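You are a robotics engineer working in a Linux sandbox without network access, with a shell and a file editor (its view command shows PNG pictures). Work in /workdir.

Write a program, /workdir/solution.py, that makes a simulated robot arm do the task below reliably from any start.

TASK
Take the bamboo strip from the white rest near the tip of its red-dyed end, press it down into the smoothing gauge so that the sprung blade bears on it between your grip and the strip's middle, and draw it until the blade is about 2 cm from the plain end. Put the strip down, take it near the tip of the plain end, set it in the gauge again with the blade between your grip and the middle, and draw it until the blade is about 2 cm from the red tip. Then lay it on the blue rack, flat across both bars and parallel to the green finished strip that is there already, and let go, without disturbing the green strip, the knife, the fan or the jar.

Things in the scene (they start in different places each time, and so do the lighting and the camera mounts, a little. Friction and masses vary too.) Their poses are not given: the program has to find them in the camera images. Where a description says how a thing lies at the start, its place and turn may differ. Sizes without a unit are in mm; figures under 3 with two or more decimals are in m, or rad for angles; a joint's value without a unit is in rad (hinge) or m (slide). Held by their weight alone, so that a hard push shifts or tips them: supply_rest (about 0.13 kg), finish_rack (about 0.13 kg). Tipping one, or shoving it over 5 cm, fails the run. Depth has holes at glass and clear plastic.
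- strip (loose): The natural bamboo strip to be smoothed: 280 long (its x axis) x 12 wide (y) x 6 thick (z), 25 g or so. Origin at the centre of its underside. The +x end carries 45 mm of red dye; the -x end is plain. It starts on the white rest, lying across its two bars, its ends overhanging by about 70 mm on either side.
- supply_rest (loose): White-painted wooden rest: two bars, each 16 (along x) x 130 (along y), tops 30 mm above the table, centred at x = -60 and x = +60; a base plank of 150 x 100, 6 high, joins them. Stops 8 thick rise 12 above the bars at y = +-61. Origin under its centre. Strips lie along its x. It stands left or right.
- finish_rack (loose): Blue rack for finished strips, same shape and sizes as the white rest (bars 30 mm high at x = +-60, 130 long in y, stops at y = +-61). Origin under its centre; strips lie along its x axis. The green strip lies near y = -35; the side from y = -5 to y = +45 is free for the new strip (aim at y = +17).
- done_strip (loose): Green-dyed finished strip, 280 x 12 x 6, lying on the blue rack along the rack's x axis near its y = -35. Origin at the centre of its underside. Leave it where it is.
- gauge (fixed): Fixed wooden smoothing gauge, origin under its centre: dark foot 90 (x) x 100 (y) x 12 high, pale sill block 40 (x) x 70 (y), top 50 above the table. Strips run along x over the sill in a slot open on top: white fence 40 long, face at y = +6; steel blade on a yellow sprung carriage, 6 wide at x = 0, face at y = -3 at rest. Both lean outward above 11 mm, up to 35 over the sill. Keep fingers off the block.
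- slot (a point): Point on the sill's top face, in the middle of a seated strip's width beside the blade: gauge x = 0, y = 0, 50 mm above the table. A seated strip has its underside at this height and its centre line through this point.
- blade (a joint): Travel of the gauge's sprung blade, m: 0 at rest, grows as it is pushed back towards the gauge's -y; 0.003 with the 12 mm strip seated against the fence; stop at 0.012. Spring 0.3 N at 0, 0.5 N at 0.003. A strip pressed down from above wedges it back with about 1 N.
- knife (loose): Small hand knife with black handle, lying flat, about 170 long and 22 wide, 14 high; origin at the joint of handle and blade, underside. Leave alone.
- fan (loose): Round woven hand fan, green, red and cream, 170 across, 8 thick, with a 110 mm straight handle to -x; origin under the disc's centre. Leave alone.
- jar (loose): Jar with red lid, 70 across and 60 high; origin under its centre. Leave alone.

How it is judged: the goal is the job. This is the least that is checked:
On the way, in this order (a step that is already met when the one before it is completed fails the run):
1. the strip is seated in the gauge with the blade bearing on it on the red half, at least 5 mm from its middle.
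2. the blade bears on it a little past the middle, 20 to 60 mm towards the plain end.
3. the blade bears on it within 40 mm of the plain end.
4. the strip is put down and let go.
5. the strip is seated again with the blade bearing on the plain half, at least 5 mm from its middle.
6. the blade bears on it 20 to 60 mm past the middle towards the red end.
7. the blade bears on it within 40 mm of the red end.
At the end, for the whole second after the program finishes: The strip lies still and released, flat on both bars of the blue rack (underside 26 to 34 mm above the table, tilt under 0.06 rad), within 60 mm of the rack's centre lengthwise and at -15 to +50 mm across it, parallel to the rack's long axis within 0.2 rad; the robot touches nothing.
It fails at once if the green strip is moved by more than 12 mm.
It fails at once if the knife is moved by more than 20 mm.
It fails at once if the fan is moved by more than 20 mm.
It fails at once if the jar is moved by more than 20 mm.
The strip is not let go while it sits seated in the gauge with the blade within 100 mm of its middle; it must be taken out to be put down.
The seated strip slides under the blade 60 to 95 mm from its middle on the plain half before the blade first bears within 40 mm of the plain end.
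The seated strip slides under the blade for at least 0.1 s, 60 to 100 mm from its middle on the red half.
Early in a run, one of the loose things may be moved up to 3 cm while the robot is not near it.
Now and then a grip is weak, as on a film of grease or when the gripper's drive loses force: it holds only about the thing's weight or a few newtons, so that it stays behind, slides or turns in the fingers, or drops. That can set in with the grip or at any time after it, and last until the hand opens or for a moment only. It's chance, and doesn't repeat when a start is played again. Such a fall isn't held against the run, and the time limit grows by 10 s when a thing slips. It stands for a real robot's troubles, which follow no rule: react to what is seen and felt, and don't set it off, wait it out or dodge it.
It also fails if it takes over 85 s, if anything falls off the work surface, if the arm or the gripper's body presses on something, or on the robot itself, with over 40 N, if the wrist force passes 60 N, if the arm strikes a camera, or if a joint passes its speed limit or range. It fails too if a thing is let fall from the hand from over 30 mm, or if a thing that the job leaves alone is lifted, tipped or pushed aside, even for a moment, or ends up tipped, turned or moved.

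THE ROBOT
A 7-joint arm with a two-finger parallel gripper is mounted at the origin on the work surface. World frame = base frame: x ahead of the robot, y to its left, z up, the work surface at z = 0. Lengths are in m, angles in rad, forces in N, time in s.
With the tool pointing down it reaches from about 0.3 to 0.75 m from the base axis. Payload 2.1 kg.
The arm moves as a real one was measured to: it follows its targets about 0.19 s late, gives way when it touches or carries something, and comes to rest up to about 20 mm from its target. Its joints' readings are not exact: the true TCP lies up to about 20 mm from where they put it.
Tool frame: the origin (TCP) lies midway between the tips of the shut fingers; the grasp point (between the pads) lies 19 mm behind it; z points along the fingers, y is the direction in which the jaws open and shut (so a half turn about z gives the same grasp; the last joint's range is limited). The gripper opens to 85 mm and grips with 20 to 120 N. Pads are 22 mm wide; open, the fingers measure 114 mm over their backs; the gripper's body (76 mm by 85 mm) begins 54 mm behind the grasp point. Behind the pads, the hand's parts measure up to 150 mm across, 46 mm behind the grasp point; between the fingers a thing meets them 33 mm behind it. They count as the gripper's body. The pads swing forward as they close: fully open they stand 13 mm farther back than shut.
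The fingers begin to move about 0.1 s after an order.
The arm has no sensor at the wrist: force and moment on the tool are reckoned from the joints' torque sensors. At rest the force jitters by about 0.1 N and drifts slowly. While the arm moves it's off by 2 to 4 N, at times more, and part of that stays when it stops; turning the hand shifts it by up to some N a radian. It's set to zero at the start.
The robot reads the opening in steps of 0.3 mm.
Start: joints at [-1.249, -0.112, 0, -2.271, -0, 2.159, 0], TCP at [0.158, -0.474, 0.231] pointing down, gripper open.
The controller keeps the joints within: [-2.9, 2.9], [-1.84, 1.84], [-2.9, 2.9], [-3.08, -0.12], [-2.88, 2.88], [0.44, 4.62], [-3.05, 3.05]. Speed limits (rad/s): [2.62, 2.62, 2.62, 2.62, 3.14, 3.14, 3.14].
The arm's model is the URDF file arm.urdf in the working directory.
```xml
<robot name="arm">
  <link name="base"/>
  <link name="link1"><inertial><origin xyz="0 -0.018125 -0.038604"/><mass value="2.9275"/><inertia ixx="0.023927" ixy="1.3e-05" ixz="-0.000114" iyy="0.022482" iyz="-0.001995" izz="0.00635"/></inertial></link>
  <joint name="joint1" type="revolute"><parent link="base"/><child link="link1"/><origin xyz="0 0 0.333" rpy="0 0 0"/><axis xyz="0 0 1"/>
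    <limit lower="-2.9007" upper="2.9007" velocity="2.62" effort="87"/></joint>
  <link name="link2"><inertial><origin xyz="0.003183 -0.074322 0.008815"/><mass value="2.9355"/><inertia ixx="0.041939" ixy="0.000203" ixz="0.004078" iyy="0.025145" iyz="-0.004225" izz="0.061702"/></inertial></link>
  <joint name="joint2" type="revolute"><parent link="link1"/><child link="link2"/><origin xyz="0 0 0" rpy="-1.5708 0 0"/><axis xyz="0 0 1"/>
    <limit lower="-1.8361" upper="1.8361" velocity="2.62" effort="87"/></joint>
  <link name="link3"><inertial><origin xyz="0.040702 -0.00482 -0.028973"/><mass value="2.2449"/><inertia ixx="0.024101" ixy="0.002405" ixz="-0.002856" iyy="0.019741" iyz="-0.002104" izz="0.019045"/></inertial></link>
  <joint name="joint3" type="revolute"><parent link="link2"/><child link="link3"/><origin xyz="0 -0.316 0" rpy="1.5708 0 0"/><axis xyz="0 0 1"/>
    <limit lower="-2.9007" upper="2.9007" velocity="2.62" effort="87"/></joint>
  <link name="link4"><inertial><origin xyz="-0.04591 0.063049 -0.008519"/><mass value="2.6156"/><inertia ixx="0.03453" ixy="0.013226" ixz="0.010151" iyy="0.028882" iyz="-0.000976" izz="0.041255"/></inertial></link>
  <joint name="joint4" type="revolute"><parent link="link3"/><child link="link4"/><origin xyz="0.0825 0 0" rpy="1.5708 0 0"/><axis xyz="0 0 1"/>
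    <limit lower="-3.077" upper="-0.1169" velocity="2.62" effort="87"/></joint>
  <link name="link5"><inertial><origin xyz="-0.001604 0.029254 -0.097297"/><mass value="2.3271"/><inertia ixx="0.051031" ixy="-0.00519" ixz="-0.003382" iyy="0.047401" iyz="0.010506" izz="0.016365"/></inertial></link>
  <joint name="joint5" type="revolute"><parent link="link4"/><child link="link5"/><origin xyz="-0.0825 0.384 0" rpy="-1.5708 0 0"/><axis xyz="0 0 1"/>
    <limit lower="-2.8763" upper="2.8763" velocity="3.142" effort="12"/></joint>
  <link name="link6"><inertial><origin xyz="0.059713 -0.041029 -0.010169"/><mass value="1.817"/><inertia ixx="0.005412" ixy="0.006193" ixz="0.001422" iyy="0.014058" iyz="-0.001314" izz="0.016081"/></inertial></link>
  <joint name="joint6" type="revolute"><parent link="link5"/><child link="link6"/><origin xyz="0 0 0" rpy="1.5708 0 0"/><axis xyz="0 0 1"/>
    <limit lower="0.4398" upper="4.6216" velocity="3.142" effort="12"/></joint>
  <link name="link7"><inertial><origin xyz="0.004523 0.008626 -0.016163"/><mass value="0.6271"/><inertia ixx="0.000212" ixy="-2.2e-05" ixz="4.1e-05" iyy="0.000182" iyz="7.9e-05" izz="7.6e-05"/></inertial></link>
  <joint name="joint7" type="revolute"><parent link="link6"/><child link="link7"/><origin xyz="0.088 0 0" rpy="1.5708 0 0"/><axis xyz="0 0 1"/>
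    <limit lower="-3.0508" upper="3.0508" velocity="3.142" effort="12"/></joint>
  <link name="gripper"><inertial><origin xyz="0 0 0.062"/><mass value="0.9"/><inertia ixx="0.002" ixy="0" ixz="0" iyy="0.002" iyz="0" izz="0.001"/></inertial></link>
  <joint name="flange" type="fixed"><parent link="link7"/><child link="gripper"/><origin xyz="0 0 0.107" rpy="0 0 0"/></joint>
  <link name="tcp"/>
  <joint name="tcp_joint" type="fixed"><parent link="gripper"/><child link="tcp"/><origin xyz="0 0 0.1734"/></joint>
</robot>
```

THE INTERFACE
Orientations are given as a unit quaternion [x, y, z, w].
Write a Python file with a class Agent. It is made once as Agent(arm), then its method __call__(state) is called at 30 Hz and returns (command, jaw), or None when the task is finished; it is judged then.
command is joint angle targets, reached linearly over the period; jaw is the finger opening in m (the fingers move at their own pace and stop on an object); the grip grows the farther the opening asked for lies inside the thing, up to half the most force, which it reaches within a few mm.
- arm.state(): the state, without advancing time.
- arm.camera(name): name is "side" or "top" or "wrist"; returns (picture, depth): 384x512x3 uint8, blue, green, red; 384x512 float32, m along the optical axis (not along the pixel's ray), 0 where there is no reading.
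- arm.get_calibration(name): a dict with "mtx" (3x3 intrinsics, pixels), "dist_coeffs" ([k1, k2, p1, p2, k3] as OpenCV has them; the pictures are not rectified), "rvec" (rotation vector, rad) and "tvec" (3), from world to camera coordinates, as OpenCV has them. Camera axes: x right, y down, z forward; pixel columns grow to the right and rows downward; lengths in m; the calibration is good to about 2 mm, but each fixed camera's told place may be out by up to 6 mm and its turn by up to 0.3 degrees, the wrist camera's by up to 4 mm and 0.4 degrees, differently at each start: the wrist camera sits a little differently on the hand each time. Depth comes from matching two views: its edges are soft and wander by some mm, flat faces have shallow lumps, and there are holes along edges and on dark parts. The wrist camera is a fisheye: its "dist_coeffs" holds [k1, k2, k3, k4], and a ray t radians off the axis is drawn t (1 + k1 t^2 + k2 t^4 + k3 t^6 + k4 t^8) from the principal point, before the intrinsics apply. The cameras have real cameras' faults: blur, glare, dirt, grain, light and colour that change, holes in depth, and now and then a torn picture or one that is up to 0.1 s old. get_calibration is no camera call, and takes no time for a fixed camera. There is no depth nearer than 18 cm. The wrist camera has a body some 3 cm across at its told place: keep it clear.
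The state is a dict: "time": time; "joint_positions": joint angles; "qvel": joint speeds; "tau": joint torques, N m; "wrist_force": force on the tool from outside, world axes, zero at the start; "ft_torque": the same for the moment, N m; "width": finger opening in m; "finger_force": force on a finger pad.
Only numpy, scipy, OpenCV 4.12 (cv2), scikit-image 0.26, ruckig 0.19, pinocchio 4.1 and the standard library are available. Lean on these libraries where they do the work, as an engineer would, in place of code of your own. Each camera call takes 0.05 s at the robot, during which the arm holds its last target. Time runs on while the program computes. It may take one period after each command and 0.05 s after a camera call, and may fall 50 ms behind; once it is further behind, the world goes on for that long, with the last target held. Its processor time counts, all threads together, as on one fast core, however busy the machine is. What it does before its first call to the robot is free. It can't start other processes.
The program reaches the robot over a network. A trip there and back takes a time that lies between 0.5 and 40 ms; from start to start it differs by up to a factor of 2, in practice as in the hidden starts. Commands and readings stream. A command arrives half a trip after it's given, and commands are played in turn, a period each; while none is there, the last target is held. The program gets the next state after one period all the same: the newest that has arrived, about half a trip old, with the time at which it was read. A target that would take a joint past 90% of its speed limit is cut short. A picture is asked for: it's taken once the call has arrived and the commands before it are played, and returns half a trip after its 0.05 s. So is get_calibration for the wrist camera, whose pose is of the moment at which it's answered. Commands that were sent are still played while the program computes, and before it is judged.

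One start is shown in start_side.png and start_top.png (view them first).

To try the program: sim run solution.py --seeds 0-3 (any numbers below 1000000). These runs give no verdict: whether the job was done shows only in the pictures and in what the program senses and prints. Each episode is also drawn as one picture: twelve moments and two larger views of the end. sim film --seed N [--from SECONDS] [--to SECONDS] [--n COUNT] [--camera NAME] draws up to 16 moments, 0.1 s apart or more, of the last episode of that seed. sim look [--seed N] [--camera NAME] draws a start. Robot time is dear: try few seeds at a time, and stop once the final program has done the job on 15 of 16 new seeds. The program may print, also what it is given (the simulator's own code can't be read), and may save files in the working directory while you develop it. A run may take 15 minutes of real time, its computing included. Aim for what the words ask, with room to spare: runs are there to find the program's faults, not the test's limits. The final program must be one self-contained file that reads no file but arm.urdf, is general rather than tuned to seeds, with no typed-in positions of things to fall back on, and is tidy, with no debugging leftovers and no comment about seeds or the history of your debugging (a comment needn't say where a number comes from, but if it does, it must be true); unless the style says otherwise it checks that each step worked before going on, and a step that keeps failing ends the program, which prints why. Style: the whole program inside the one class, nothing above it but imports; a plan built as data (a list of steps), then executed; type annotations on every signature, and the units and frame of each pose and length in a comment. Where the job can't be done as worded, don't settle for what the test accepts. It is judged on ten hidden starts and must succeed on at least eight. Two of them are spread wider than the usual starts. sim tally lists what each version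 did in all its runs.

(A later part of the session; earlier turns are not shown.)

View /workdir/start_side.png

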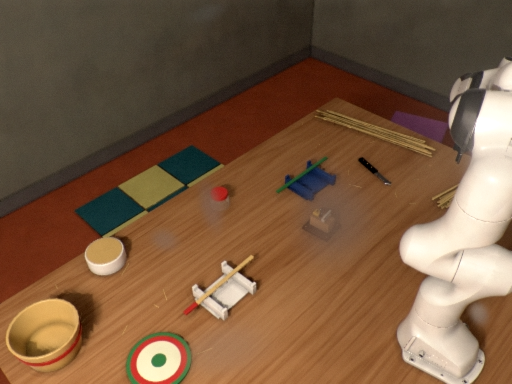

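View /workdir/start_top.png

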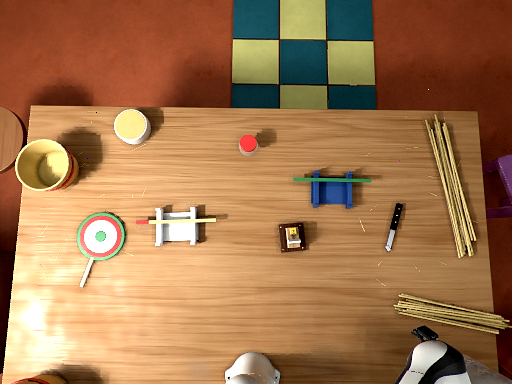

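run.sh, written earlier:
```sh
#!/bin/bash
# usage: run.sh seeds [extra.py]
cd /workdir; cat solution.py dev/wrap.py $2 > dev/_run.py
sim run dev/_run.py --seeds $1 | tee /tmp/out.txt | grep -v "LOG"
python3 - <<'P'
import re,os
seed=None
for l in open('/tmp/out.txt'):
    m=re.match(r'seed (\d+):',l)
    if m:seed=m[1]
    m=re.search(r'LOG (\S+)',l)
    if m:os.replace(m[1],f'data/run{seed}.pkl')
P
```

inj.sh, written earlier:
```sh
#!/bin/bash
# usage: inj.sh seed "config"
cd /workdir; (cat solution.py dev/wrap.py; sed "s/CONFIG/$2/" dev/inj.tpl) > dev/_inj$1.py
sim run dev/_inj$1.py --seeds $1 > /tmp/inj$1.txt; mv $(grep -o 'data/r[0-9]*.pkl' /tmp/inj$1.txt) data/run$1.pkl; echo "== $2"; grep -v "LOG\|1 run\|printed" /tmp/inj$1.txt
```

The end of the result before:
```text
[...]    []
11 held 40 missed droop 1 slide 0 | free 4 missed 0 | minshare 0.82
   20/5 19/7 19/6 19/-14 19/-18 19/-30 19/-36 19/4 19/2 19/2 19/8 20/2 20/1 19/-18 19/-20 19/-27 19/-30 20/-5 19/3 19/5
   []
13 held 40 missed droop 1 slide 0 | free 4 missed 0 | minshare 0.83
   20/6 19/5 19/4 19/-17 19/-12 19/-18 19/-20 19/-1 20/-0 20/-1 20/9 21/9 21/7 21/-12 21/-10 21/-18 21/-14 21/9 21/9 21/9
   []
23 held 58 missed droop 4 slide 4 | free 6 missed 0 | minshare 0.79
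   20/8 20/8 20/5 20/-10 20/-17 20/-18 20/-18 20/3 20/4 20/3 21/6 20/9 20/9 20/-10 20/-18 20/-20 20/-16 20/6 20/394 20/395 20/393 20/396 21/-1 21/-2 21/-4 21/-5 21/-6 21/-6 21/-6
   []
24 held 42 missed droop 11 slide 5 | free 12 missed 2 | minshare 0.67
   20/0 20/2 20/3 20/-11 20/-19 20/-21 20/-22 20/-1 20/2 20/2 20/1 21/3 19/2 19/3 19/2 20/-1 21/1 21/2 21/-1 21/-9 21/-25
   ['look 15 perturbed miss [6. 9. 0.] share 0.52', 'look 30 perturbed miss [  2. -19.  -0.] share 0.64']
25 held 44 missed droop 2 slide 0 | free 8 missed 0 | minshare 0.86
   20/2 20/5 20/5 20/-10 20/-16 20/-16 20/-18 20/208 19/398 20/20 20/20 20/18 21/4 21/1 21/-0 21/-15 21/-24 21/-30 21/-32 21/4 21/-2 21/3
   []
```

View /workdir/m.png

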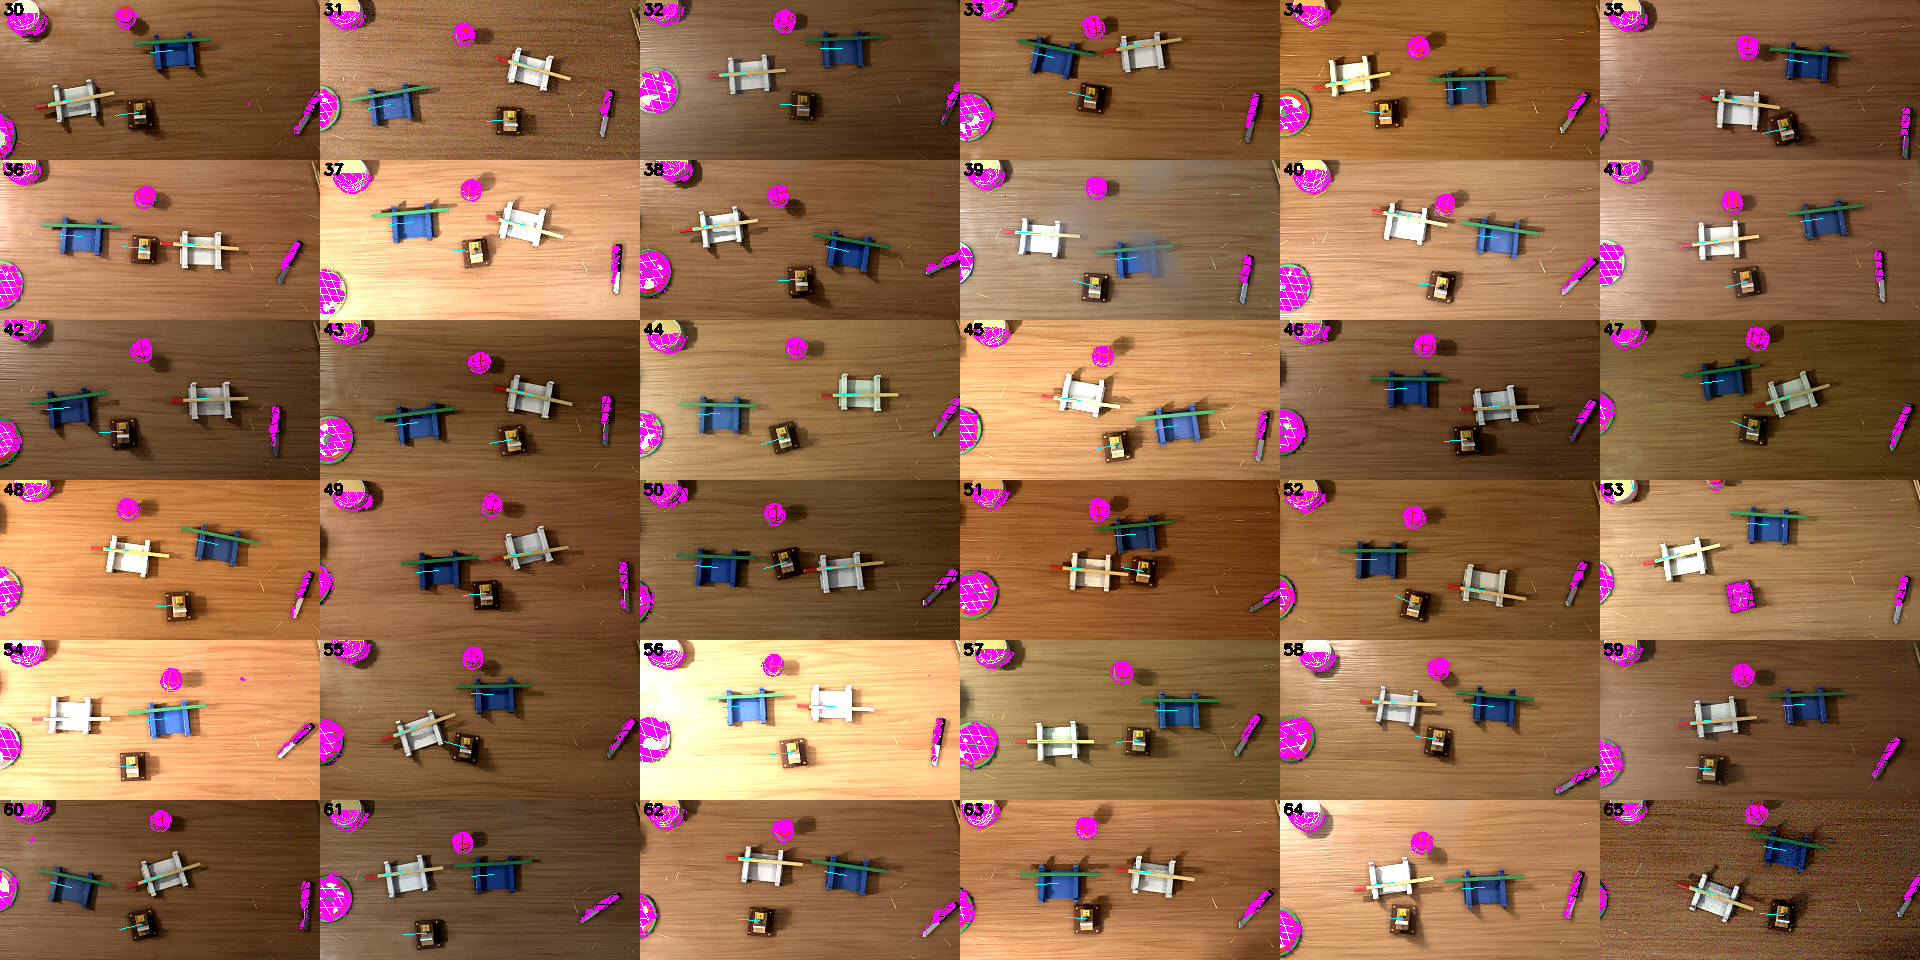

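```bash
cd /workdir && cat -n solution.py | sed -n 1,420p
```

```bash
cd /workdir && cat -n solution.py | sed -n 420,800p
```

```bash
cd /workdir && cat -n solution.py | sed -n 800,1250p
```

```bash
cd /workdir && ls dev data | head -120; cat dev/t5.py dev/bench.py dev/run.sh dev/inj.sh dev/ed.py; sim tally
```

```text
     1	"""Smooth a bamboo strip in the gauge from both ends, then lay it on the rack."""
     2	from __future__ import annotations
     3	
     4	from typing import Any, Generator, NamedTuple
     5	
     6	import cv2
     7	import numpy as np
     8	import pinocchio as pin
     9	from scipy import fft
    10	from scipy.ndimage import map_coordinates
    11	
    12	
    13	class Agent:
    14	    """Runs PLAN step by step.
    15	
    16	    Units are m, rad, s and N throughout. "World" is the robot's base frame, "hand" the tool
    17	    frame at the TCP; each thing has the frame that the task gives it. Poses are pin.SE3 and
    18	    twists are (shift, turn).
    19	
    20	    The top camera finds the things roughly. One Kalman filter then holds their poses, the
    21	    joints' reading errors and the wrist camera's mount, and is corrected from the table's depth
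    22	    and from the edges of box models in the wrist camera's pictures.
    23	    """
    24	
    25	    Motion = Generator[None, None, Any]  # yields once per control period
    26	
    27	    class Step(NamedTuple):
    28	        action: str  # name of the method
    29	        args: tuple
    30	        resume: int  # index of the step to go back to when this one fails
    31	
    32	    class Failed(Exception):
    33	        """A step did not work."""
    34	
    35	    class Slipped(Failed):
    36	        """The strip has turned in the fingers, or left them."""
    37	
    38	    PLAN = [
    39	        Step("survey", (), 0),
    40	        Step("take", (+1,), 1),  # +1 is the red end, -1 the plain end
    41	        Step("seat", (), 1),
    42	        Step("draw", (), 1),
    43	        Step("lift_out", (), 6),
    44	        Step("lay", ("rest",), 6),
    45	        Step("take", (-1,), 6),
    46	        Step("seat", (), 6),
    47	        Step("draw", (), 6),
    48	        Step("lift_out", (), 10),
    49	        Step("take", (0,), 10),  # either end; does nothing while the strip is still in the hand
    50	        Step("lay", ("rack",), 10),
    51	    ]
    52	    TRIES = 5  # failures of one step that end the program
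    53	
    54	    # Lengths along the strip from its middle, positive towards the gripped end (m).
    55	    HALF = 0.140
    56	    GRIP = 0.120
    57	    BLADE_STOPS = (0.035, -0.010, -0.065, -0.120)  # where it is seated, and checked while drawn
    58	    THICK, WIDE = 0.006, 0.012  # the strip's section (m)
    59	    NODES = (-0.086, 0.019, 0.059)  # dark lines across the strip, as seen in pictures (its x, m)
    60	    # Heights of the strip's underside in the world (m).
    61	    BAR_TOP = 0.030
    62	    SILL_TOP = 0.050
    63	    CARRY = 0.102
    64	    TIP_BELOW = 0.003  # fingertips below the held strip's underside (m)
    65	    PRESS = 0.0007  # the seated strip is aimed this far into the sill and the fence (m) ...
    66	    GIVE_UP, GIVE_ACROSS = 0.02, 0.004  # ... until it has turned this far in the soft pads (rad)
    67	    FIRM = 8.0  # least finger force of a sound grip (N)
    68	    JAW_WIDE, JAW_READY = 0.085, 0.032  # finger openings (m)
    69	    NUDGE = [0.02, 0.02, 0, 0, 0, 0.05]  # how far a loose thing may have been moved (m, rad)
    70	    REACH = 0.75  # comfortable distance of the TCP from the base axis (m)
    71	
    72	    # The arm's servo, fitted to logged motion: a spring and damper at each joint (N m/rad,
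    73	    # N m s/rad) and at the flange (N/m, N s/m, then the same in turn), and friction (N m).
    74	    PERIOD = 1 / 30
    75	    DELAY = 0.11  # from a command to the reading that shows it (s)
    76	    JOINT_SPRING = np.array([40.0, 30, 50, 25, 35, 25, 10])
    77	    JOINT_DAMPER = np.array([4.9, 7.0, 5.7, 5.8, 3.2, 2.0, 0.8])
    78	    FLANGE_SPRING = np.repeat([400.0, 15.0], 3)
    79	    FLANGE_DAMPER = np.repeat([37.0, 2.0], 3)
    80	    FRICTION = np.array([0.75, 1.05, 0.78, 0.92, 0.72, 0.8, 0.43])
    81	
    82	    # Typical colours (blue, green, red); they only set the sign and hue an edge should have.
    83	    COLOURS = {
    84	        "table": (115, 150, 190), "foot": (65, 70, 95), "block": (120, 175, 205),
    85	        "white": (195, 200, 195), "blue": (170, 100, 70), "green": (110, 170, 85),
    86	        "bamboo": (140, 210, 230), "red": (80, 80, 205), "black": (30, 30, 30),
    87	        "brass": (100, 170, 200), "node": (110, 165, 180), "unknown": (1, 1, 1),
    88	    }
    89	    LUMA = np.array([0.114, 0.587, 0.299])
    90	    # The filter's state: 7 joint errors, a twist in its own frame for each of these, and last
    91	    # the width by which a picture's blur swells bright things (pixels).
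    92	    FURNITURE = ("gauge", "rest", "rack", "green")
    93	    TRACKED = ("camera", *FURNITURE, "strip")
    94	    SLOTS = {name: slice(7 + 6 * i, 13 + 6 * i) for i, name in enumerate(TRACKED)}
    95	    STATES = 7 + 6 * len(TRACKED) + 1
    96	
    97	    # Height map from the top camera: world x, y of cell (0, 0) and cell size (m), and shape.
    98	    MAP_ORIGIN, MAP_CELL, MAP_SHAPE = np.array([0.22, -0.62]), 0.004, (160, 310)
    99	
   100	    def __init__(self, arm: Any) -> None:
   101	        cv2.setNumThreads(1)
   102	        self.arm = arm
   103	        self.model = pin.buildModelFromUrdf("arm.urdf")
   104	        self.data = self.model.createData()
   105	        self.tcp = self.model.getFrameId("tcp")
   106	        self.flange = self.model.getFrameId("gripper")
   107	        self.shapes = self.build_shapes()
   108	        self.edges = {name: self.cut_edges(boxes) for name, boxes in self.shapes.items()}
   109	        self.shape_strip(self.THICK)
   110	
   111	        self.parent = dict.fromkeys(self.shapes, "world")
   112	        self.parent.update(camera="hand", left="hand", right="hand", palm="hand")
   113	        self.pose = {name: pin.SE3.Identity() for name in self.parent}  # each in its parent's frame
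   114	        self.offset = np.zeros(7)  # true joint angles minus their readings (rad)
   115	        self.cov = np.zeros((self.STATES, self.STATES))
   116	        self.cov[:7, :7] = np.diag([0.005] + [0.025] * 6) ** 2
   117	        self.loosen("camera", [0.0025] * 3 + [0.004] * 3)
   118	        self.clutter = np.zeros((0, 3))  # points on things that have no model (world, m)
   119	
   120	        self.state: dict = {}
   121	        self.forces: list[np.ndarray] = []  # the last few readings of the force on the hand (N)
   122	        self.seen = np.zeros(7)  # joint readings at the last picture (rad)
   123	        self.goal = np.zeros(7)  # joint readings wanted now (rad)
   124	        self.command = np.zeros(7)
   125	        self.sent: list[np.ndarray] = []  # recent (time, goal) rows
   126	        self.load = np.zeros(7)  # learned steady torque that the joints need (N m)
   127	        self.jaw = self.JAW_WIDE
   128	        self.end = 0  # end of the strip in the hand: +1 red, -1 plain, 0 none
   129	        self.side = 1  # side of the gauge, along its x, on which the hand draws
   130	        self.unpressed = np.eye(3)  # the strip's rotation (hand frame) before it was seated
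   131	        self.carrying = False  # whether the strip hangs free in the fingers
   132	        self.lost = False  # whether the strip has to be searched for
   133	        self.ridge: pin.SE3 | None = None  # top of a strip found again, not yet seen close (world)
   134	        self.job = self.execute()
   135	
   136	    def __call__(self, state: dict) -> tuple[np.ndarray, float] | None:
   137	        self.state = state
   138	        self.forces = self.forces[-2:] + [state["wrist_force"]]
   139	        try:
   140	            next(self.job)
   141	        except StopIteration:
   142	            return None
   143	        return self.command, self.jaw
   144	
   145	    # ------------------------------------------------------------------ the plan
   146	
   147	    def execute(self) -> Motion:
   148	        """Work through the plan, going back after a failed step."""
   149	        self.goal = self.seen = np.array(self.state["joint_positions"])
   150	        failures = [0] * len(self.PLAN)
   151	        index, trouble = 0, None
   152	        while index < len(self.PLAN):
   153	            step = self.PLAN[index]
   154	            try:
   155	                if trouble:
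   156	                    yield from self.recover(trouble)
   157	                yield from getattr(self, step.action)(*step.args)
   158	                index, trouble = index + 1, None
   159	            except self.Failed as why:
   160	                print(f"{self.state['time']:.1f} s: step {index} ({step.action}) failed: {why}")
   161	                failures[index] += 1
   162	                if failures[index] >= self.TRIES:
   163	                    print("Giving up: this step keeps failing.")
   164	                    return
   165	                index, trouble = step.resume, why if index else None
   166	        print(f"{self.state['time']:.1f} s: the strip is smoothed and lies on the rack")
   167	
   168	    def survey(self) -> Motion:
   169	        """Find all things roughly with the top camera, and read the wrist camera's lens."""
   170	        lens = self.arm.get_calibration("wrist")
   171	        self.set_lens(lens)
   172	        self.pose["camera"] = self.forward(self.seen).inverse() * self.camera_pose(lens)
   173	        self.find_things([self.arm.camera("top") for _ in range(2)],
   174	                         self.arm.get_calibration("top"))
   175	        self.look((), {}, ())
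   176	        yield from self.hold(self.PERIOD)
   177	
   178	    def take(self, end: int) -> Motion:
   179	        """End up holding the strip at carrying height by the given end (0: by either)."""
   180	        if self.end and end in (0, self.end):
   181	            return
   182	        if self.end:
   183	            yield from self.lay("rest")
   184	        if self.lost:
   185	            yield from self.find_strip()
   186	        end = end or max((1, -1), key=self.access)
   187	        if self.access(end) < 0 < self.access(-end):
   188	            yield from self.pick(-end)
   189	            yield from self.lay("rest")
   190	        yield from self.pick(end)
   191	
   192	    def seat(self) -> Motion:
   193	        """Bring the strip over the slot and press it down between fence and blade."""
   194	        self.side = self.choose_side()
   195	        start = self.BLADE_STOPS[0]
   196	        yield from self.travel(self.in_gauge(start, 0.0, self.CARRY - self.SILL_TOP))
   197	        yield from self.check_grip(("gauge",), {"gauge": 0.024})
   198	        yield from self.move(self.in_gauge(start, 0.0, 0.022), speed=0.1, force=15)
   199	        yield from self.check_grip(("gauge",))
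   200	        self.unpressed, self.carrying = self.pose["strip"].rotation.copy(), False
   201	        yield from self.move(self.pressing(start), speed=0.05, force=15)
   202	        yield from self.confirm_seated(start)
   203	
   204	    def draw(self) -> Motion:
   205	        """Draw the seated strip under the blade, checking on the way that it stays seated."""
   206	        for stop in self.BLADE_STOPS[1:]:
   207	            yield from self.move(self.pressing(stop), speed=0.07, force=20)
   208	            yield from self.confirm_seated(stop)
   209	
   210	    def lift_out(self) -> Motion:
   211	        """Ease the strip off the fence and the sill, and lift it out of the slot."""
   212	        pinch, held = self.pinch(), self.pose["strip"]
   213	        spring_back = pin.SE3(self.unpressed @ held.rotation.T, np.zeros(3))
   214	        self.pose["strip"] = pinch * spring_back * pinch.inverse() * held
   215	        yield from self.move(self.in_gauge(self.BLADE_STOPS[-1], -0.001, 0.002), settle=0.0)
   216	        yield from self.lift()
   217	
   218	    def lay(self, support: str) -> Motion:
   219	        """Lay the strip across both bars of the rest or the rack, and let go. If one of its ends
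   220	        could not be gripped again on the rest, it goes on the table beside the gauge instead."""
   221	        spot = self.choose_spot(support)
   222	        if support == "rest" and min(self.access(end, self.world("rest") * spot)
   223	                                     for end in (1, -1)) < 0:
   224	            support = "gauge"
   225	            spot = self.choose_spot(support)
   226	        things = (support, "green") if support == "rack" else (support,)
   227	        yield from self.travel(self.holding(self.levelled(self.world(support) * spot, self.CARRY)))
   228	        search = dict.fromkeys(things, 0.042)
   229	        if support != "gauge":
   230	            for name in things:
   231	                self.loosen(name, self.NUDGE)
   232	        yield from self.check_grip(things, search)
   233	        spot = self.choose_spot(support)
   234	        yield from self.move(self.holding(self.raised(self.world(support) * spot, 0.022)))
   235	        yield from self.check_grip(things)
   236	        self.carrying = False
   237	        yield from self.move(self.holding(self.world(support) * spot), speed=0.06, force=12)
   238	        yield from self.let_go()
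   239	        self.pose["strip"] = self.levelled(self.pose["strip"], self.BAR_TOP * (support != "gauge"))
   240	        self.forget("strip", [0.005, 0.005, 0.0003, 0, 0.002, 0.03])
   241	        self.look(things + ("strip",), {"strip": 0.018}, (support, "strip"))
   242	        lies = self.world(support).inverse() * self.world("strip")
   243	        miss = lies.translation - spot.translation
   244	        if abs(miss[0]) > 0.014 or abs(miss[1]) > 0.012 or abs(lies.rotation[1, 0]) > 0.1:
   245	            raise self.Failed("the strip does not lie where it was put")
   246	
   247	    # ------------------------------------------------------------------ after a failed step
   248	
   249	    def recover(self, trouble: Exception) -> Motion:
   250	        """Get back to carrying height, with the strip either well held or lying free."""
   251	        self.carrying = False
   252	        yield from self.hold(0.3)  # the arm comes to rest
   253	        self.seen = np.array(self.state["joint_positions"])
   254	        if (self.end and not isinstance(trouble, self.Slipped)
   255	                and self.state["finger_force"] > self.FIRM and abs(self.droop()) < 0.06):
   256	            yield from self.lift()
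   257	            return
   258	        if self.end and self.state["width"] > 0.003:
   259	            yield from self.set_down()
   260	        yield from self.let_go()
   261	        self.lost = True
   262	
   263	    def set_down(self) -> Motion:
   264	        """Lower a slipping strip until it lies on what is below. It is only ever moved along its
   265	        length, which sweeps nothing aside: out of the gauge, and to where the fingers fit."""
   266	        hand = self.world("hand")
   267	        strip = self.levelled(hand * self.grasp(self.end).inverse(), 0)
   268	        strip.translation[:2] = hand.translation[:2] - self.end * self.GRIP * strip.rotation[:2, 0]
   269	        height = max(hand.translation[2], self.SILL_TOP)
   270	        options = []
   271	        for pull in np.arange(0, 0.33, 0.01):
   272	            pulled = self.raised(strip * self.frame([self.end * pull, 0, 0], 0), height)
   273	            if options and self.access(self.end, pulled) < 0:
   274	                break
   275	            lying = self.resting(pulled)
   276	            gauge, green = (self.gap(self.apply(pulled.inverse(), self.points_on((name,))),
   277	                                     self.HALF, 0.006) for name in ("gauge", "green"))
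   278	            cost = (pull + 3 * (gauge < 0.004) + 0.2 * (green < 0.004) + abs(lying.rotation[2, 0])
   279	                    + 2 * (self.access(self.end, lying) < 0.003)
   280	                    + 0.1 * (self.access(-self.end, lying) < 0.01))
   281	            options.append((cost, pull, pulled, lying))
   282	        _, pull, pulled, lying = min(options)
   283	        if pull:
   284	            yield from self.move(self.raised(pulled * self.grasp(self.end), self.TIP_BELOW),
   285	                                 speed=0.25, settle=0.0)
   286	        yield from self.move(self.raised(self.gripping(lying, self.end), 0.003), speed=0.15,
   287	                             settle=0.2)
   288	
   289	    def find_strip(self) -> Motion:
   290	        """Look down from high above where the strip was last, and find it as a thin, long ridge."""
   291	        last = self.world("strip").translation
   292	        hand = self.levelled(self.world("hand"), 0.22)
   293	        hand.translation[:2] = last[:2] + 0.15 * hand.rotation[:2, 0]
   294	        hand.translation[:2] *= min(1, 0.68 / np.hypot(*hand.translation[:2]))
   295	        yield from self.move(hand * self.down(), speed=0.45, settle=0.2)
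   296	        picture, depth = self.photograph()
   297	        self.fit_table(depth)
   298	        points = self.apply(self.world("camera"), self.rays * depth[..., None])
   299	        valid = (depth * self.rays[..., 2] > 0) & (points[..., 2] > -0.01)
   300	        height = np.where(valid, points[..., 2], 0).astype(np.float32)
   301	        ridge = cv2.morphologyEx(height, cv2.MORPH_TOPHAT, np.ones((11, 11))) > 0.003
   302	        colours = np.log(picture.astype(np.float32) + 5)
   303	        points = points[ridge & (height > 0.003) & (height < 0.12)
   304	                        & (colours[..., 1] - colours[..., 2] < 0.1)  # neither green nor blue
   305	                        & (np.linalg.norm(points[..., :2] - last[:2], axis=2) < 0.33)]
   306	        points = points[self.distance_to_models(points, self.FURNITURE) > 0.003]
   307	        top = self.fit_ridge(points)
   308	
   309	        # The 45 mm along the ridge that are reddest are the dyed end.
   310	        xs = np.arange(-0.2, 0.2, 0.003)
   311	        pixels = self.project(self.apply(top, np.outer(xs, [1, 0, 0])), self.world("camera"))
   312	        redness = map_coordinates(colours @ [1, -2, 1], pixels.T[::-1], order=1)
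   313	        redness = np.convolve(redness - np.median(redness), np.ones(15), "same")
   314	        dye = xs[np.where(np.abs(np.abs(xs) - 0.125) < 0.04, redness, -np.inf).argmax()]
   315	        self.ridge = top * self.frame([dye - np.sign(dye) * 0.1175, 0, 0], np.pi * (dye < 0))
   316	        self.place_strip(self.THICK)
   317	        self.lost = False
   318	
   319	    def place_strip(self, height: float) -> bool:
   320	        """Put a strip this high (m) under the ridge. Returns whether it rests on known things."""
   321	        self.shape_strip(height)
   322	        strip = self.ridge * self.frame([0, 0, -height], 0)
   323	        lying = self.resting(strip)
   324	        tips = np.array([[self.HALF, 0, 0], [-self.HALF, 0, 0]])
   325	        known = np.abs(self.apply(lying, tips) - self.apply(strip, tips))[:, 2].max() < 0.004
   326	        self.pose["strip"] = lying if known else strip
   327	        self.forget("strip", [0.01, 0.005, 0.0004, 0, 0.003, 0.03] if known
   328	                    else [0.01, 0.005, 0.002, 0, 0.015, 0.03])
   329	        return bool(known)
   330	
   331	    def tell_side(self) -> None:
   332	        """See from close above whether a strip found again lies flat or stands on its edge."""
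   333	        picture, depth = self.photograph()
   334	        self.fit_table(depth)
   335	        scores = {}
   336	        for height in (self.THICK, self.WIDE):
   337	            bonus = 5 * self.place_strip(height)
   338	            scores[height] = bonus + self.search(self.soften(picture), depth, "strip", 0.018)
   339	        self.place_strip(max(scores, key=scores.get))
   340	        self.ridge = None
   341	
   342	    def topple(self, end: int) -> Motion:
   343	        """Roll a strip that is gripped on its edge past its tipping point, and let it fall flat."""
   344	        hand = self.raised(self.forward(self.goal + self.offset), 0.010)
   345	        options = []
   346	        for roll in (-0.65, 0.65):
   347	            rolled = hand * pin.SE3(pin.rpy.rpyToMatrix(roll, 0, 0), np.zeros(3))
   348	            local = self.apply(self.grasp(end) * rolled.inverse(), self.obstacles())
   349	            wrist = rolled.act(np.array([0, 0, -0.28]))
   350	            radius = np.hypot(*wrist[:2])
   351	            options.append((min(self.finger_room(local, end), self.REACH - radius, radius - 0.3),
   352	                            roll, rolled))
   353	        rolled = max(options)[2]
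   354	        yield from self.move(hand, settle=0.0)
   355	        yield from self.move(rolled, settle=0.1)
   356	        yield from self.set_jaw(0.02)
   357	        yield from self.move(rolled * self.frame([0, 0, -0.04], 0), settle=0.0)
   358	        yield from self.move(self.raised(hand, 0.08), settle=0.0)
   359	
   360	    def fit_ridge(self, points: np.ndarray) -> pin.SE3:
   361	        """Pose (world, up to a half turn) of the strip-long line that the points cover best."""
   362	        generator = np.random.default_rng(len(points))
   363	        best, cover = np.zeros(len(points), bool), 0
   364	        for a, b in generator.choice(points, (600, 2)) if len(points) > 50 else ():
   365	            span = np.linalg.norm(b - a)
   366	            if not 0.08 < span < 2 * self.HALF or abs(b[2] - a[2]) > 0.6 * span:
   367	                continue
   368	            along = (points - a) @ (b - a) / span
   369	            off = points - a - np.outer(along, (b - a) / span)
   370	            near = (np.hypot(*off.T[:2]) < 0.007) & (np.abs(off[:, 2]) < 0.003)
   371	            counts = np.histogram(along[near], 60, (-0.3, 0.3))[0]
   372	            windows = np.convolve(np.minimum(counts / 4, 1), np.ones(28), "same")
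   373	            if windows.max() > cover:
   374	                cover = windows.max()
   375	                best = near & (np.abs(along - (windows.argmax() * 0.01 - 0.3)) < self.HALF + 0.01)
   376	        if cover < 16:
   377	            raise self.Failed("the strip is nowhere to be seen")
   378	        centre = points[best].mean(axis=0)
   379	        axis = np.linalg.svd(points[best] - centre, full_matrices=False)[2][0]
   380	        centre += axis * np.mean(np.percentile((points[best] - centre) @ axis, [1, 99]))
   381	        turn = pin.rpy.rpyToMatrix(0, -np.arcsin(axis[2]), np.arctan2(axis[1], axis[0]))
   382	        return pin.SE3(turn, centre)
   383	
   384	    def resting(self, strip: pin.SE3) -> pin.SE3:
   385	        """Pose (world) in which the strip would lie at this place on the table and the bars."""
   386	        flat = self.levelled(strip, 0)
   387	        below = self.apply(flat.inverse(), self.points_on(self.FURNITURE))
   388	        below = below[(np.abs(below[:, :2]) < [self.HALF, 0.007]).all(axis=1)]
   389	        below = np.vstack([below, [self.HALF, 0, 0], [-self.HALF, 0, 0]])
   390	        slopes = np.linspace(-0.3, 0.3, 121)
   391	        heights = (below[:, 2] - np.outer(slopes, below[:, 0])).max(axis=1)
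   392	        k = heights.argmin()
   393	        return flat * pin.SE3(pin.rpy.rpyToMatrix(0, -np.arctan(slopes[k]), 0),
   394	                              np.array([0, 0, heights[k]]))
   395	
   396	    # ------------------------------------------------------------------ parts of steps
   397	
   398	    def pick(self, end: int) -> Motion:
   399	        """Grip the free strip near the given end and lift it."""
   400	        yield from self.travel(self.raised(self.gripping(self.world("strip"), end), 0.10))
   401	        if self.ridge is not None:
   402	            self.tell_side()
   403	        on_rest = np.linalg.norm(self.world("rest").actInv(self.world("strip").translation)) < 0.1
   404	        things = ("rest", "strip") if on_rest else ("strip",)
   405	        for name in things:
   406	            self.loosen(name, self.NUDGE)
   407	        in_view = things + ("left", "right")
   408	        self.look(in_view, dict.fromkeys(things, 0.042), ("strip",))
   409	        self.jaw = self.JAW_READY
   410	        yield from self.move(self.raised(self.gripping(self.world("strip"), end), 0.025))
   411	        self.look(in_view, {}, ("strip",))
   412	        yield from self.move(self.gripping(self.world("strip"), end), speed=0.08, force=12)
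   413	        self.look(in_view, {}, ())
   414	        yield from self.set_jaw(0.0)
   415	        if 0.002 < self.state["width"] < 0.007:
   416	            yield from self.topple(end)
   417	            raise self.Failed("the strip stood on its edge, and has been tipped over")
   418	        if not 0.007 <= self.state["width"] < 0.0145:
   419	            raise self.Failed(f"the fingers closed to {self.state['width'] * 1000:.1f} mm")
   420	        self.shape_strip(self.THICK)
```

```text
   420	        self.shape_strip(self.THICK)
   421	        self.attach(end)
   422	        yield from self.lift()
   423	
   424	    def lift(self) -> Motion:
   425	        """Raise the held strip to carrying height and see that it came along."""
   426	        self.seen, self.carrying = np.array(self.state["joint_positions"]), True
   427	        strip = self.levelled(self.world("strip"), self.CARRY)
   428	        yield from self.move(self.holding(strip), force=20, settle=0.1)
   429	        yield from self.check_grip(())
   430	
   431	    def grasp(self, end: int) -> pin.SE3:
   432	        """Hand pose (strip frame) for the given end; the camera then looks along the strip."""
   433	        return self.frame([end * self.GRIP, 0, -self.TIP_BELOW], np.pi * (end < 0)) * self.down()
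   434	
   435	    def gripping(self, strip: pin.SE3, end: int) -> pin.SE3:
   436	        """Hand pose (world) to grip a strip at this pose (world), with the tips off the table."""
   437	        hand = strip * self.grasp(end)
   438	        lowest = hand.translation[2] - 0.011 * abs(hand.rotation[2, 0])
   439	        return self.raised(hand, max(0.001 - lowest, 0))
   440	
   441	    def let_go(self) -> Motion:
   442	        """Open the fingers and rise clear of the strip."""
   443	        yield from self.set_jaw(self.JAW_READY)
   444	        self.seen = np.array(self.state["joint_positions"])
   445	        self.pose["strip"] = self.world("strip")
   446	        self.parent["strip"], self.end = "world", 0
   447	        hand = self.forward(self.goal + self.offset)
   448	        rise = max(self.CARRY + 0.02 - hand.translation[2], 0.02)
   449	        yield from self.move(self.raised(hand, rise), speed=0.3, settle=0.2)
   450	
   451	    def attach(self, end: int) -> None:
   452	        """Make the strip part of the hand; the closing pads centre and align it."""
   453	        slot = self.SLOTS["strip"]
   454	        change = np.eye(self.STATES)
   455	        change[slot] -= self.world("strip").inverse().action @ self.twists("hand")
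   456	        self.cov = change @ self.cov @ change.T
   457	        held = self.world("hand").inverse() * self.world("strip")
   458	        pinch = held.act(np.array([end * self.GRIP, 0, 0])) * [1, 0, 1]  # hand frame, m
   459	        pitch = -np.arcsin(end * held.rotation[2, 0])
   460	        self.pose["strip"] = (pin.SE3(pin.rpy.rpyToMatrix(0, pitch, 0), pinch) * self.down()
   461	                              * self.frame([-self.GRIP, 0, 0], np.pi * (end < 0)))
   462	        self.parent["strip"], self.end = "hand", end
   463	        self.loosen_grip([0.0005, 0.0004, 0.0003, 0.01, 0.005, 0.004])
   464	
   465	    def loosen_grip(self, sigmas: list[float]) -> None:
   466	        """Allow for a shift and turn of the strip about the pads (hand axes; m, rad)."""
   467	        to_strip = (self.pose["strip"].inverse() * self.pinch()).action
   468	        slot = self.SLOTS["strip"]
   469	        self.cov[slot, slot] += to_strip @ np.diag(np.square(sigmas)) @ to_strip.T
   470	
   471	    def pinch(self) -> pin.SE3:
   472	        """Where the pads hold the strip (hand frame, m)."""
   473	        strip = self.pose["strip"]
   474	        middle = strip.act(np.array([0, 0, 0.003]))
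   475	        return self.frame(middle - strip.rotation[:, 0] * middle[0] / strip.rotation[0, 0], 0)
   476	
   477	    def droop(self) -> float:
   478	        """How far the held strip's free end is turned down from square to the fingers (rad)."""
   479	        return float(-np.arcsin(self.end * self.pose["strip"].rotation[2, 0]))
   480	
   481	    def check_grip(self, things: tuple, search: dict | None = None) -> Motion:
   482	        """Look at the carried strip and the given things. If the strip has turned in the fingers,
   483	        level it by tilting the hand; fail if it does not follow."""
   484	        if self.watch_strip(things, search or {}) > 0.05:
   485	            strip = self.world("strip")
   486	            height = strip.act(np.array([self.end * self.GRIP, 0, 0]))[2]
   487	            yield from self.move(self.holding(self.levelled(strip, height)), settle=0.2)
   488	            if self.watch_strip(things, {}) > 0.05:
   489	                raise self.Slipped("the strip turns freely in the fingers")
   490	
   491	    def watch_strip(self, things: tuple, search: dict) -> float:
   492	        """Look at the held strip and the given things. Returns how far the strip has pivoted in
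   493	        the fingers (rad), and fails if it has slipped too far."""
   494	        if self.state["width"] < 0.006:
   495	            raise self.Slipped("the strip has left the fingers")
   496	        before = self.droop()
   497	        self.loosen_grip([0.0007, 0.0001, 0.0001, 0, 0.012, 0.003])
   498	        self.look(things + ("strip",), {**search, "strip": 0.0}, things[:1])
   499	        beyond = self.pose["strip"].act(np.array([self.end * self.HALF, 0, 0]))[0]
   500	        if not -0.12 < self.droop() < 0.25 or beyond < -0.003:
   501	            raise self.Slipped(f"the strip has slipped: it droops {self.droop():.2f} rad and its "
   502	                               f"tip is {beyond * 1000:.0f} mm past the middle of the pads")
   503	        return abs(self.droop() - before)
   504	
   505	    def confirm_seated(self, stop: float) -> Motion:
   506	        """See that the blade bears on the seated strip at `stop` (m, along the strip)."""
   507	        for _ in range(3):
   508	            self.watch_strip(("gauge",), {})
   509	            along, across, up = self.slot_on_strip()
   510	            if abs(along - stop) < 0.006 and abs(across) < 0.0015 and up < 0.0025:
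   511	                return
   512	            yield from self.move(self.pressing(stop), speed=0.05, force=20)
   513	        raise self.Failed(f"the strip is not seated: {across * 1000:.1f} mm across, "
   514	                          f"{up * 1000:.1f} mm up")
   515	
   516	    def slot_on_strip(self) -> tuple[float, float, float]:
   517	        """The blade's place along the strip, and the strip's gauge y and height over the sill."""
   518	        strip = self.world("gauge").inverse() * self.world("strip")
   519	        along = -strip.translation[0] / strip.rotation[0, 0]
   520	        point = strip.act(np.array([along, 0, 0]))
   521	        return self.end * along, point[1], point[2] - self.SILL_TOP
   522	
   523	    def in_gauge(self, stop: float, across: float, up: float) -> pin.SE3:
   524	        """Hand pose (world) with the blade at `stop` on the strip, which lies at gauge y =
   525	        `across` and `up` over the sill (m)."""
   526	        strip = self.frame([-self.side * stop, across, self.SILL_TOP + up],
   527	                           np.pi * (self.side != self.end))
   528	        return self.holding(self.world("gauge") * strip)
   529	
   530	    def pressing(self, stop: float) -> pin.SE3:
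   531	        """Hand pose (world) that keeps the strip lightly on sill and fence, blade at `stop` (m)."""
   532	        turned = -self.end * (self.pose["strip"].rotation - self.unpressed)[:, 0]
   533	        give = self.world("gauge").rotation.T @ self.world("hand").rotation @ turned
   534	        across, up = np.clip(self.slot_on_strip()[1:], -0.001, 0.001)
   535	        return self.in_gauge(stop, across if -give[1] > self.GIVE_ACROSS else self.PRESS,
   536	                             up if give[2] > self.GIVE_UP else min(up, 0) - self.PRESS)
   537	
   538	    def holding(self, strip: pin.SE3) -> pin.SE3:
   539	        """Hand pose (world) that gives the held strip this pose (world)."""
   540	        return strip * self.pose["strip"].inverse()
   541	
   542	    def choose_side(self) -> int:
   543	        """Side of the gauge to draw on: the one that needs no half turn, unless it is blocked."""
   544	        gauge = self.world("gauge")
   545	        side = 1 if gauge.rotation[:, 0] @ self.world("hand").rotation[:, 0] > 0 else -1
   546	        tall = gauge.inverse().homogeneous[:3] @ np.c_[self.clutter, np.ones(len(self.clutter))].T
   547	        blocked = (tall[2] > 0.045) & (abs(tall[1]) < 0.04) & (abs(side * tall[0] - 0.16) < 0.11)
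   548	        return -side if blocked.sum() > 5 else side
   549	
   550	    def choose_spot(self, support: str) -> pin.SE3:
   551	        """Strip pose on the support (its frame) with room for the fingers, and within reach."""
   552	        base = self.world(support)
   553	        obstacles = self.obstacles()
   554	        turned = base.rotation[:, 0] @ self.world("strip").rotation[:, 0] < 0
   555	        aim, rows, z = {  # the best y, the ys to try and the underside's z (support's frame, m)
   556	            "rack": (0.017, np.linspace(0.011, 0.035, 5), self.BAR_TOP),
   557	            "rest": (0.0, np.linspace(-0.03, 0.03, 7), self.BAR_TOP),
   558	            "gauge": (0.0, (-0.16, -0.12, -0.09, 0.09, 0.12, 0.16), self.TIP_BELOW + 0.003),
   559	        }[support]
   560	        ends = (self.end,) if support == "rack" else (1, -1)
   561	        options = []
   562	        for half_turn in (False, True):
   563	            for x in np.linspace(-0.04, 0.04, 9):
   564	                for y in rows:
   565	                    spot = self.frame([x, y, z], np.pi * (turned != half_turn))
   566	                    strip = base * spot
   567	                    local = self.apply(strip.inverse(), obstacles)
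   568	                    room = min(self.gap(local[local[:, 2] > 0.003], self.HALF, 0.006),
   569	                               *(self.finger_room(local, end) for end in ends))
   570	                    stretch = max(0, *(self.radius(strip, end) - self.REACH for end in ends))
   571	                    cost = (10 * max(0.018 - room, 0) + 3 * stretch + 0.5 * abs(x)
   572	                            + abs(y - aim) + 0.08 * half_turn)
   573	                    options.append((cost, len(options), spot))
   574	        return min(options)[2]
   575	
   576	    def access(self, end: int, strip: pin.SE3 | None = None) -> float:
   577	        """Spare room and reach (m) for gripping an end of the strip at a pose (world)."""
   578	        strip = self.world("strip") if strip is None else strip
   579	        radius = self.radius(strip, end)
   580	        return min(self.finger_room(self.apply(strip.inverse(), self.obstacles()), end),
   581	                   self.REACH + 0.04 - radius, radius - 0.27)
   582	
   583	    def radius(self, strip: pin.SE3, end: int) -> float:
   584	        """Distance (m) from the base axis to the grip on a strip at this pose (world)."""
   585	        return float(np.hypot(*strip.act(np.array([end * self.GRIP, 0, 0]))[:2]))
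   586	
   587	    def finger_room(self, points: np.ndarray, end: int) -> float:
   588	        """Least gap (m) from points (strip frame) to the hand when it is open around this end."""
   589	        points = points[points[:, 2] > -0.008] - [end * self.GRIP, 0, 0]
   590	        levels = (0.025, 0.035, 0.06, 0.07)  # above the strip, where the hand gets wider (m)
   591	        return self.gap(points, np.interp(points[:, 2], levels, (0.013, 0.02, 0.02, 0.04)),
   592	                        np.interp(points[:, 2], levels, (0.031, 0.04, 0.068, 0.075)))
   593	
   594	    @staticmethod
   595	    def gap(points: np.ndarray, half_x: Any, half_y: Any) -> float:
   596	        """Least horizontal distance from points to a rectangle about their frame's origin (m)."""
   597	        return float(np.maximum(np.abs(points[:, 0]) - half_x,
   598	                                np.abs(points[:, 1]) - half_y).min(initial=1.0))
   599	
   600	    def obstacles(self) -> np.ndarray:
   601	        """Points (world, m) on everything but the strip."""
   602	        return np.vstack([self.clutter, self.points_on(self.FURNITURE)])
   603	
   604	    def points_on(self, names: tuple) -> np.ndarray:
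   605	        """Points (world, m) along the edges of the named things."""
   606	        return np.vstack([self.apply(self.world(name), self.edges[name][0]) for name in names])
   607	
   608	    # ------------------------------------------------------------------ motion
   609	
   610	    def travel(self, target: pin.SE3) -> Motion:
   611	        """Move to a hand pose (world) at carrying height or above."""
   612	        yield from self.move(target, speed=0.45, force=14, settle=0.35)
   613	
   614	    def move(self, target: pin.SE3, speed: float = 0.2, force: float = 25.0,
   615	             settle: float = 0.6) -> Motion:
   616	        """Move the hand in a line to a pose (world) at a top speed (m/s), and let it settle for
   617	        up to `settle` s. Stops and fails if the force on the hand changes by more than `force` N,
   618	        or if the grip on a carried strip weakens."""
   619	        start = self.forward(self.goal + self.offset)
   620	        first, last = self.coordinates(start), self.coordinates(target)
   621	        length = np.linalg.norm(last[:3] - first[:3])
   622	        turn = np.abs(self.inverse(target, self.goal + self.offset) - self.goal - self.offset).max()
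   623	        duration = max(1.875 * length / speed, 1.875 * turn / 2.0, 3.2 * np.sqrt(length), 0.3)
   624	        u = np.linspace(0, 1, int(duration / self.PERIOD) + 2)
   625	        path = [self.goal]
   626	        for share in (u ** 3 * (10 - 15 * u + 6 * u ** 2))[1:]:
   627	            now = first + share * (last - first)
   628	            pose = pin.SE3(pin.rpy.rpyToMatrix(now[3:]), now[:3]) * self.down()
   629	            path.append(self.inverse(pose, path[-1] + self.offset) - self.offset)
   630	        speeds = np.gradient(path, self.PERIOD, axis=0)
   631	        accelerations = np.gradient(speeds, self.PERIOD, axis=0)
   632	        free = np.median(self.forces, axis=0)
   633	        for goal, velocity, acceleration in zip(path[1:], speeds[1:], accelerations[1:]):
   634	            push = np.linalg.norm(np.median(self.forces, axis=0) - free)
   635	            if push > force:
   636	                self.goal = np.array(self.state["joint_positions"])
   637	                self.sent.clear()
   638	                raise self.Failed(f"the hand met {push:.0f} N")
   639	            if self.carrying and self.state["finger_force"] < self.FIRM:
   640	                raise self.Failed("the grip has gone weak")
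   641	            self.servo(goal, velocity, acceleration)
   642	            yield
   643	        yield from self.hold(self.DELAY)
   644	        for _ in range(int(settle / self.PERIOD)):
   645	            error = pin.log6(self.forward(self.goal).actInv(
   646	                self.forward(self.state["joint_positions"])))
   647	            if (np.linalg.norm(error.linear) + 0.15 * np.linalg.norm(error.angular) < 0.0015
   648	                    and np.abs(self.state["qvel"]).max() < 0.02):
   649	                break
   650	            yield from self.hold(self.PERIOD)
   651	
   652	    def hold(self, duration: float) -> Motion:
   653	        """Keep the present goal for a time (s)."""
   654	        for _ in range(round(duration / self.PERIOD)):
   655	            self.servo(self.goal, np.zeros(7), np.zeros(7))
   656	            yield
   657	
   658	    def set_jaw(self, opening: float) -> Motion:
   659	        """Order a finger opening (m) and wait until the fingers have stopped."""
   660	        self.jaw = opening
   661	        yield from self.hold(0.25)
   662	        for _ in range(15):
   663	            before = self.state["width"]
   664	            yield from self.hold(0.1)
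   665	            if abs(self.state["width"] - before) < 0.0005:
   666	                break
   667	
   668	    def servo(self, goal: np.ndarray, velocity: np.ndarray, acceleration: np.ndarray) -> None:
   669	        """Set the command that makes the soft, sticky arm follow the goal (rad, rad/s, rad/s^2)."""
   670	        now = self.state["time"]
   671	        self.goal = goal
   672	        self.sent = self.sent[-12:] + [np.r_[now, goal]]
   673	        times, *columns = np.transpose(self.sent)
   674	        due = np.array([np.interp(now - self.DELAY, times, column) for column in columns])
   675	        error = np.clip(due - self.state["joint_positions"], -0.03, 0.03)
   676	
   677	        jacobian = pin.computeFrameJacobian(self.model, self.data, goal, self.flange, pin.LOCAL)
   678	        spring = np.diag(self.JOINT_SPRING) + jacobian.T * self.FLANGE_SPRING @ jacobian
   679	        damper = np.diag(self.JOINT_DAMPER) + jacobian.T * self.FLANGE_DAMPER @ jacobian
   680	        inertia = pin.crba(self.model, self.data, goal)
   681	        learning = 1.8 / (1 + (np.abs(velocity).max() / 0.25) ** 2)  # 1/s
   682	        self.load = np.clip(self.load + learning * self.PERIOD * spring @ error, -3, 3)
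   683	        torque = (inertia @ acceleration + damper @ velocity + self.load + 0.7 * spring @ error
   684	                  + 0.8 * self.FRICTION * np.clip(velocity / 0.01 + error / 0.0035, -1, 1))
   685	        self.command = np.clip(goal + np.linalg.solve(spring, torque),
   686	                               self.model.lowerPositionLimit + 0.02,
   687	                               self.model.upperPositionLimit - 0.02)
   688	
   689	    def forward(self, joints: np.ndarray) -> pin.SE3:
   690	        """Hand pose (world) at these joint angles (rad)."""
   691	        pin.forwardKinematics(self.model, self.data, joints)
   692	        return pin.updateFramePlacement(self.model, self.data, self.tcp).copy()
   693	
   694	    def inverse(self, target: pin.SE3, joints: np.ndarray) -> np.ndarray:
   695	        """Joint angles (rad) for a hand pose (world), near `joints`, with joint 3 near zero."""
   696	        elbow = 0.01 * np.eye(7)[2]
   697	        for _ in range(40):
   698	            error = pin.log6(self.forward(joints).actInv(target)).vector
   699	            jacobian = pin.computeFrameJacobian(self.model, self.data, joints, self.tcp, pin.LOCAL)
   700	            rows = np.vstack([jacobian, elbow])
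   701	            step = np.linalg.solve(rows.T @ rows + 1e-5 * np.eye(7),
   702	                                   rows.T @ np.r_[error, -elbow @ (joints - self.offset)])
   703	            joints = joints + step / max(1, np.abs(step).max() / 0.4)
   704	            if np.abs(step).max() < 1e-4 and np.abs(error).max() < 0.002:
   705	                return joints
   706	        raise self.Failed(f"the hand cannot reach {target.translation.round(3)}")
   707	
   708	    def coordinates(self, hand: pin.SE3) -> np.ndarray:
   709	        """World x, y, z (m) and roll, pitch, yaw (rad) from pointing down; the yaw is the one
   710	        within a half turn of the bearing, which keeps the last joint in range."""
   711	        roll, pitch, yaw = pin.rpy.matrixToRpy((hand * self.down()).rotation)
   712	        bearing = np.arctan2(hand.translation[1], hand.translation[0])
   713	        yaw = bearing + (yaw - bearing + np.pi) % (2 * np.pi) - np.pi
   714	        return np.r_[hand.translation, roll, pitch, yaw]
   715	
   716	    # ------------------------------------------------------------------ poses
   717	
   718	    @staticmethod
   719	    def frame(position: Any, yaw: float) -> pin.SE3:
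   720	        """Pose from a position (m) and a turn about z (rad)."""
   721	        return pin.SE3(pin.rpy.rpyToMatrix(0, 0, float(yaw)), np.array(position, float))
   722	
   723	    @staticmethod
   724	    def down() -> pin.SE3:
   725	        """Half turn about x, from a z-up frame to a hand that points down."""
   726	        return pin.SE3(np.diag([1.0, -1.0, -1.0]), np.zeros(3))
   727	
   728	    def raised(self, pose: pin.SE3, height: float) -> pin.SE3:
   729	        """The pose (world) moved up by `height` (m)."""
   730	        return self.frame([0, 0, height], 0) * pose
   731	
   732	    def levelled(self, pose: pin.SE3, height: float) -> pin.SE3:
   733	        """The pose (world) made level at world z = `height` (m)."""
   734	        return self.frame([*pose.translation[:2], height],
   735	                          np.arctan2(pose.rotation[1, 0], pose.rotation[0, 0]))
   736	
   737	    @staticmethod
   738	    def apply(pose: pin.SE3, points: np.ndarray) -> np.ndarray:
   739	        """Points (..., 3) taken from the pose's own frame to its parent's (m)."""
   740	        return points @ pose.rotation.T + pose.translation
   741	
   742	    @staticmethod
   743	    def camera_pose(calibration: dict) -> pin.SE3:
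   744	        """A camera's told pose (world)."""
   745	        return pin.SE3(cv2.Rodrigues(np.array(calibration["rvec"], float))[0],
   746	                       np.array(calibration["tvec"], float).ravel()).inverse()
   747	
   748	    def world(self, name: str) -> pin.SE3:
   749	        """Best estimate of a thing's pose (world) at the last picture."""
   750	        if name == "world":
   751	            return pin.SE3.Identity()
   752	        if name == "hand":
   753	            return self.forward(self.seen + self.offset)
   754	        return self.world(self.parent[name]) * self.pose[name]
   755	
   756	    # ------------------------------------------------------------------ the filter
   757	
   758	    def twists(self, name: str) -> np.ndarray:
   759	        """The thing's twist (world) per unit of each of the filter's states."""
   760	        rows = np.zeros((6, self.STATES))
   761	        if name == "hand":
   762	            rows[:, :7] = pin.computeFrameJacobian(self.model, self.data, self.seen + self.offset,
   763	                                                   self.tcp, pin.WORLD)
   764	        elif name != "world":
   765	            rows = self.twists(self.parent[name])
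   766	            if name in self.SLOTS:
   767	                rows[:, self.SLOTS[name]] = self.world(name).action
   768	        return rows
   769	
   770	    def loosen(self, name: str, sigmas: list[float]) -> None:
   771	        """Add doubt to a thing's pose (its own frame; m, rad)."""
   772	        self.cov[self.SLOTS[name], self.SLOTS[name]] += np.diag(np.square(sigmas))
   773	
   774	    def forget(self, name: str, sigmas: list[float]) -> None:
   775	        """Replace the doubt about a thing's pose (its own frame; m, rad)."""
   776	        self.cov[self.SLOTS[name]] = self.cov[:, self.SLOTS[name]] = 0
   777	        self.loosen(name, sigmas)
   778	
   779	    def correct(self, rows: np.ndarray, misses: np.ndarray, moved: np.ndarray) -> np.ndarray:
   780	        """One step of an iterated Kalman update from whitened measurements. `moved` sums the
   781	        steps taken and is kept up to date. Returns the covariance after the update."""
   782	        gain = np.linalg.inv(np.eye(self.STATES) + self.cov @ rows.T @ rows)
   783	        step = gain @ (self.cov @ rows.T @ misses - moved)
   784	        moved += step
   785	        self.offset = self.offset + step[:7]
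   786	        for name, slot in self.SLOTS.items():
   787	            self.pose[name] = self.pose[name] * pin.exp6(step[slot])
   788	        cov = gain @ self.cov
   789	        return (cov + cov.T) / 2
   790	
   791	    def look(self, names: tuple, search: dict, need: tuple) -> None:
   792	        """Correct the filter from a wrist picture of the named things. Those in `search` are
   793	        first searched for within a range (m). Fails unless those in `need` are well seen."""
   794	        for _ in range(3):
   795	            before = dict(self.pose), self.offset, self.cov.copy()
   796	            picture, depth = self.photograph()
   797	            shares = self.digest(picture, depth, names, search)
   798	            unseen = [name for name in need if shares[name] < 0.45]
   799	            if not unseen:
   800	                return
```

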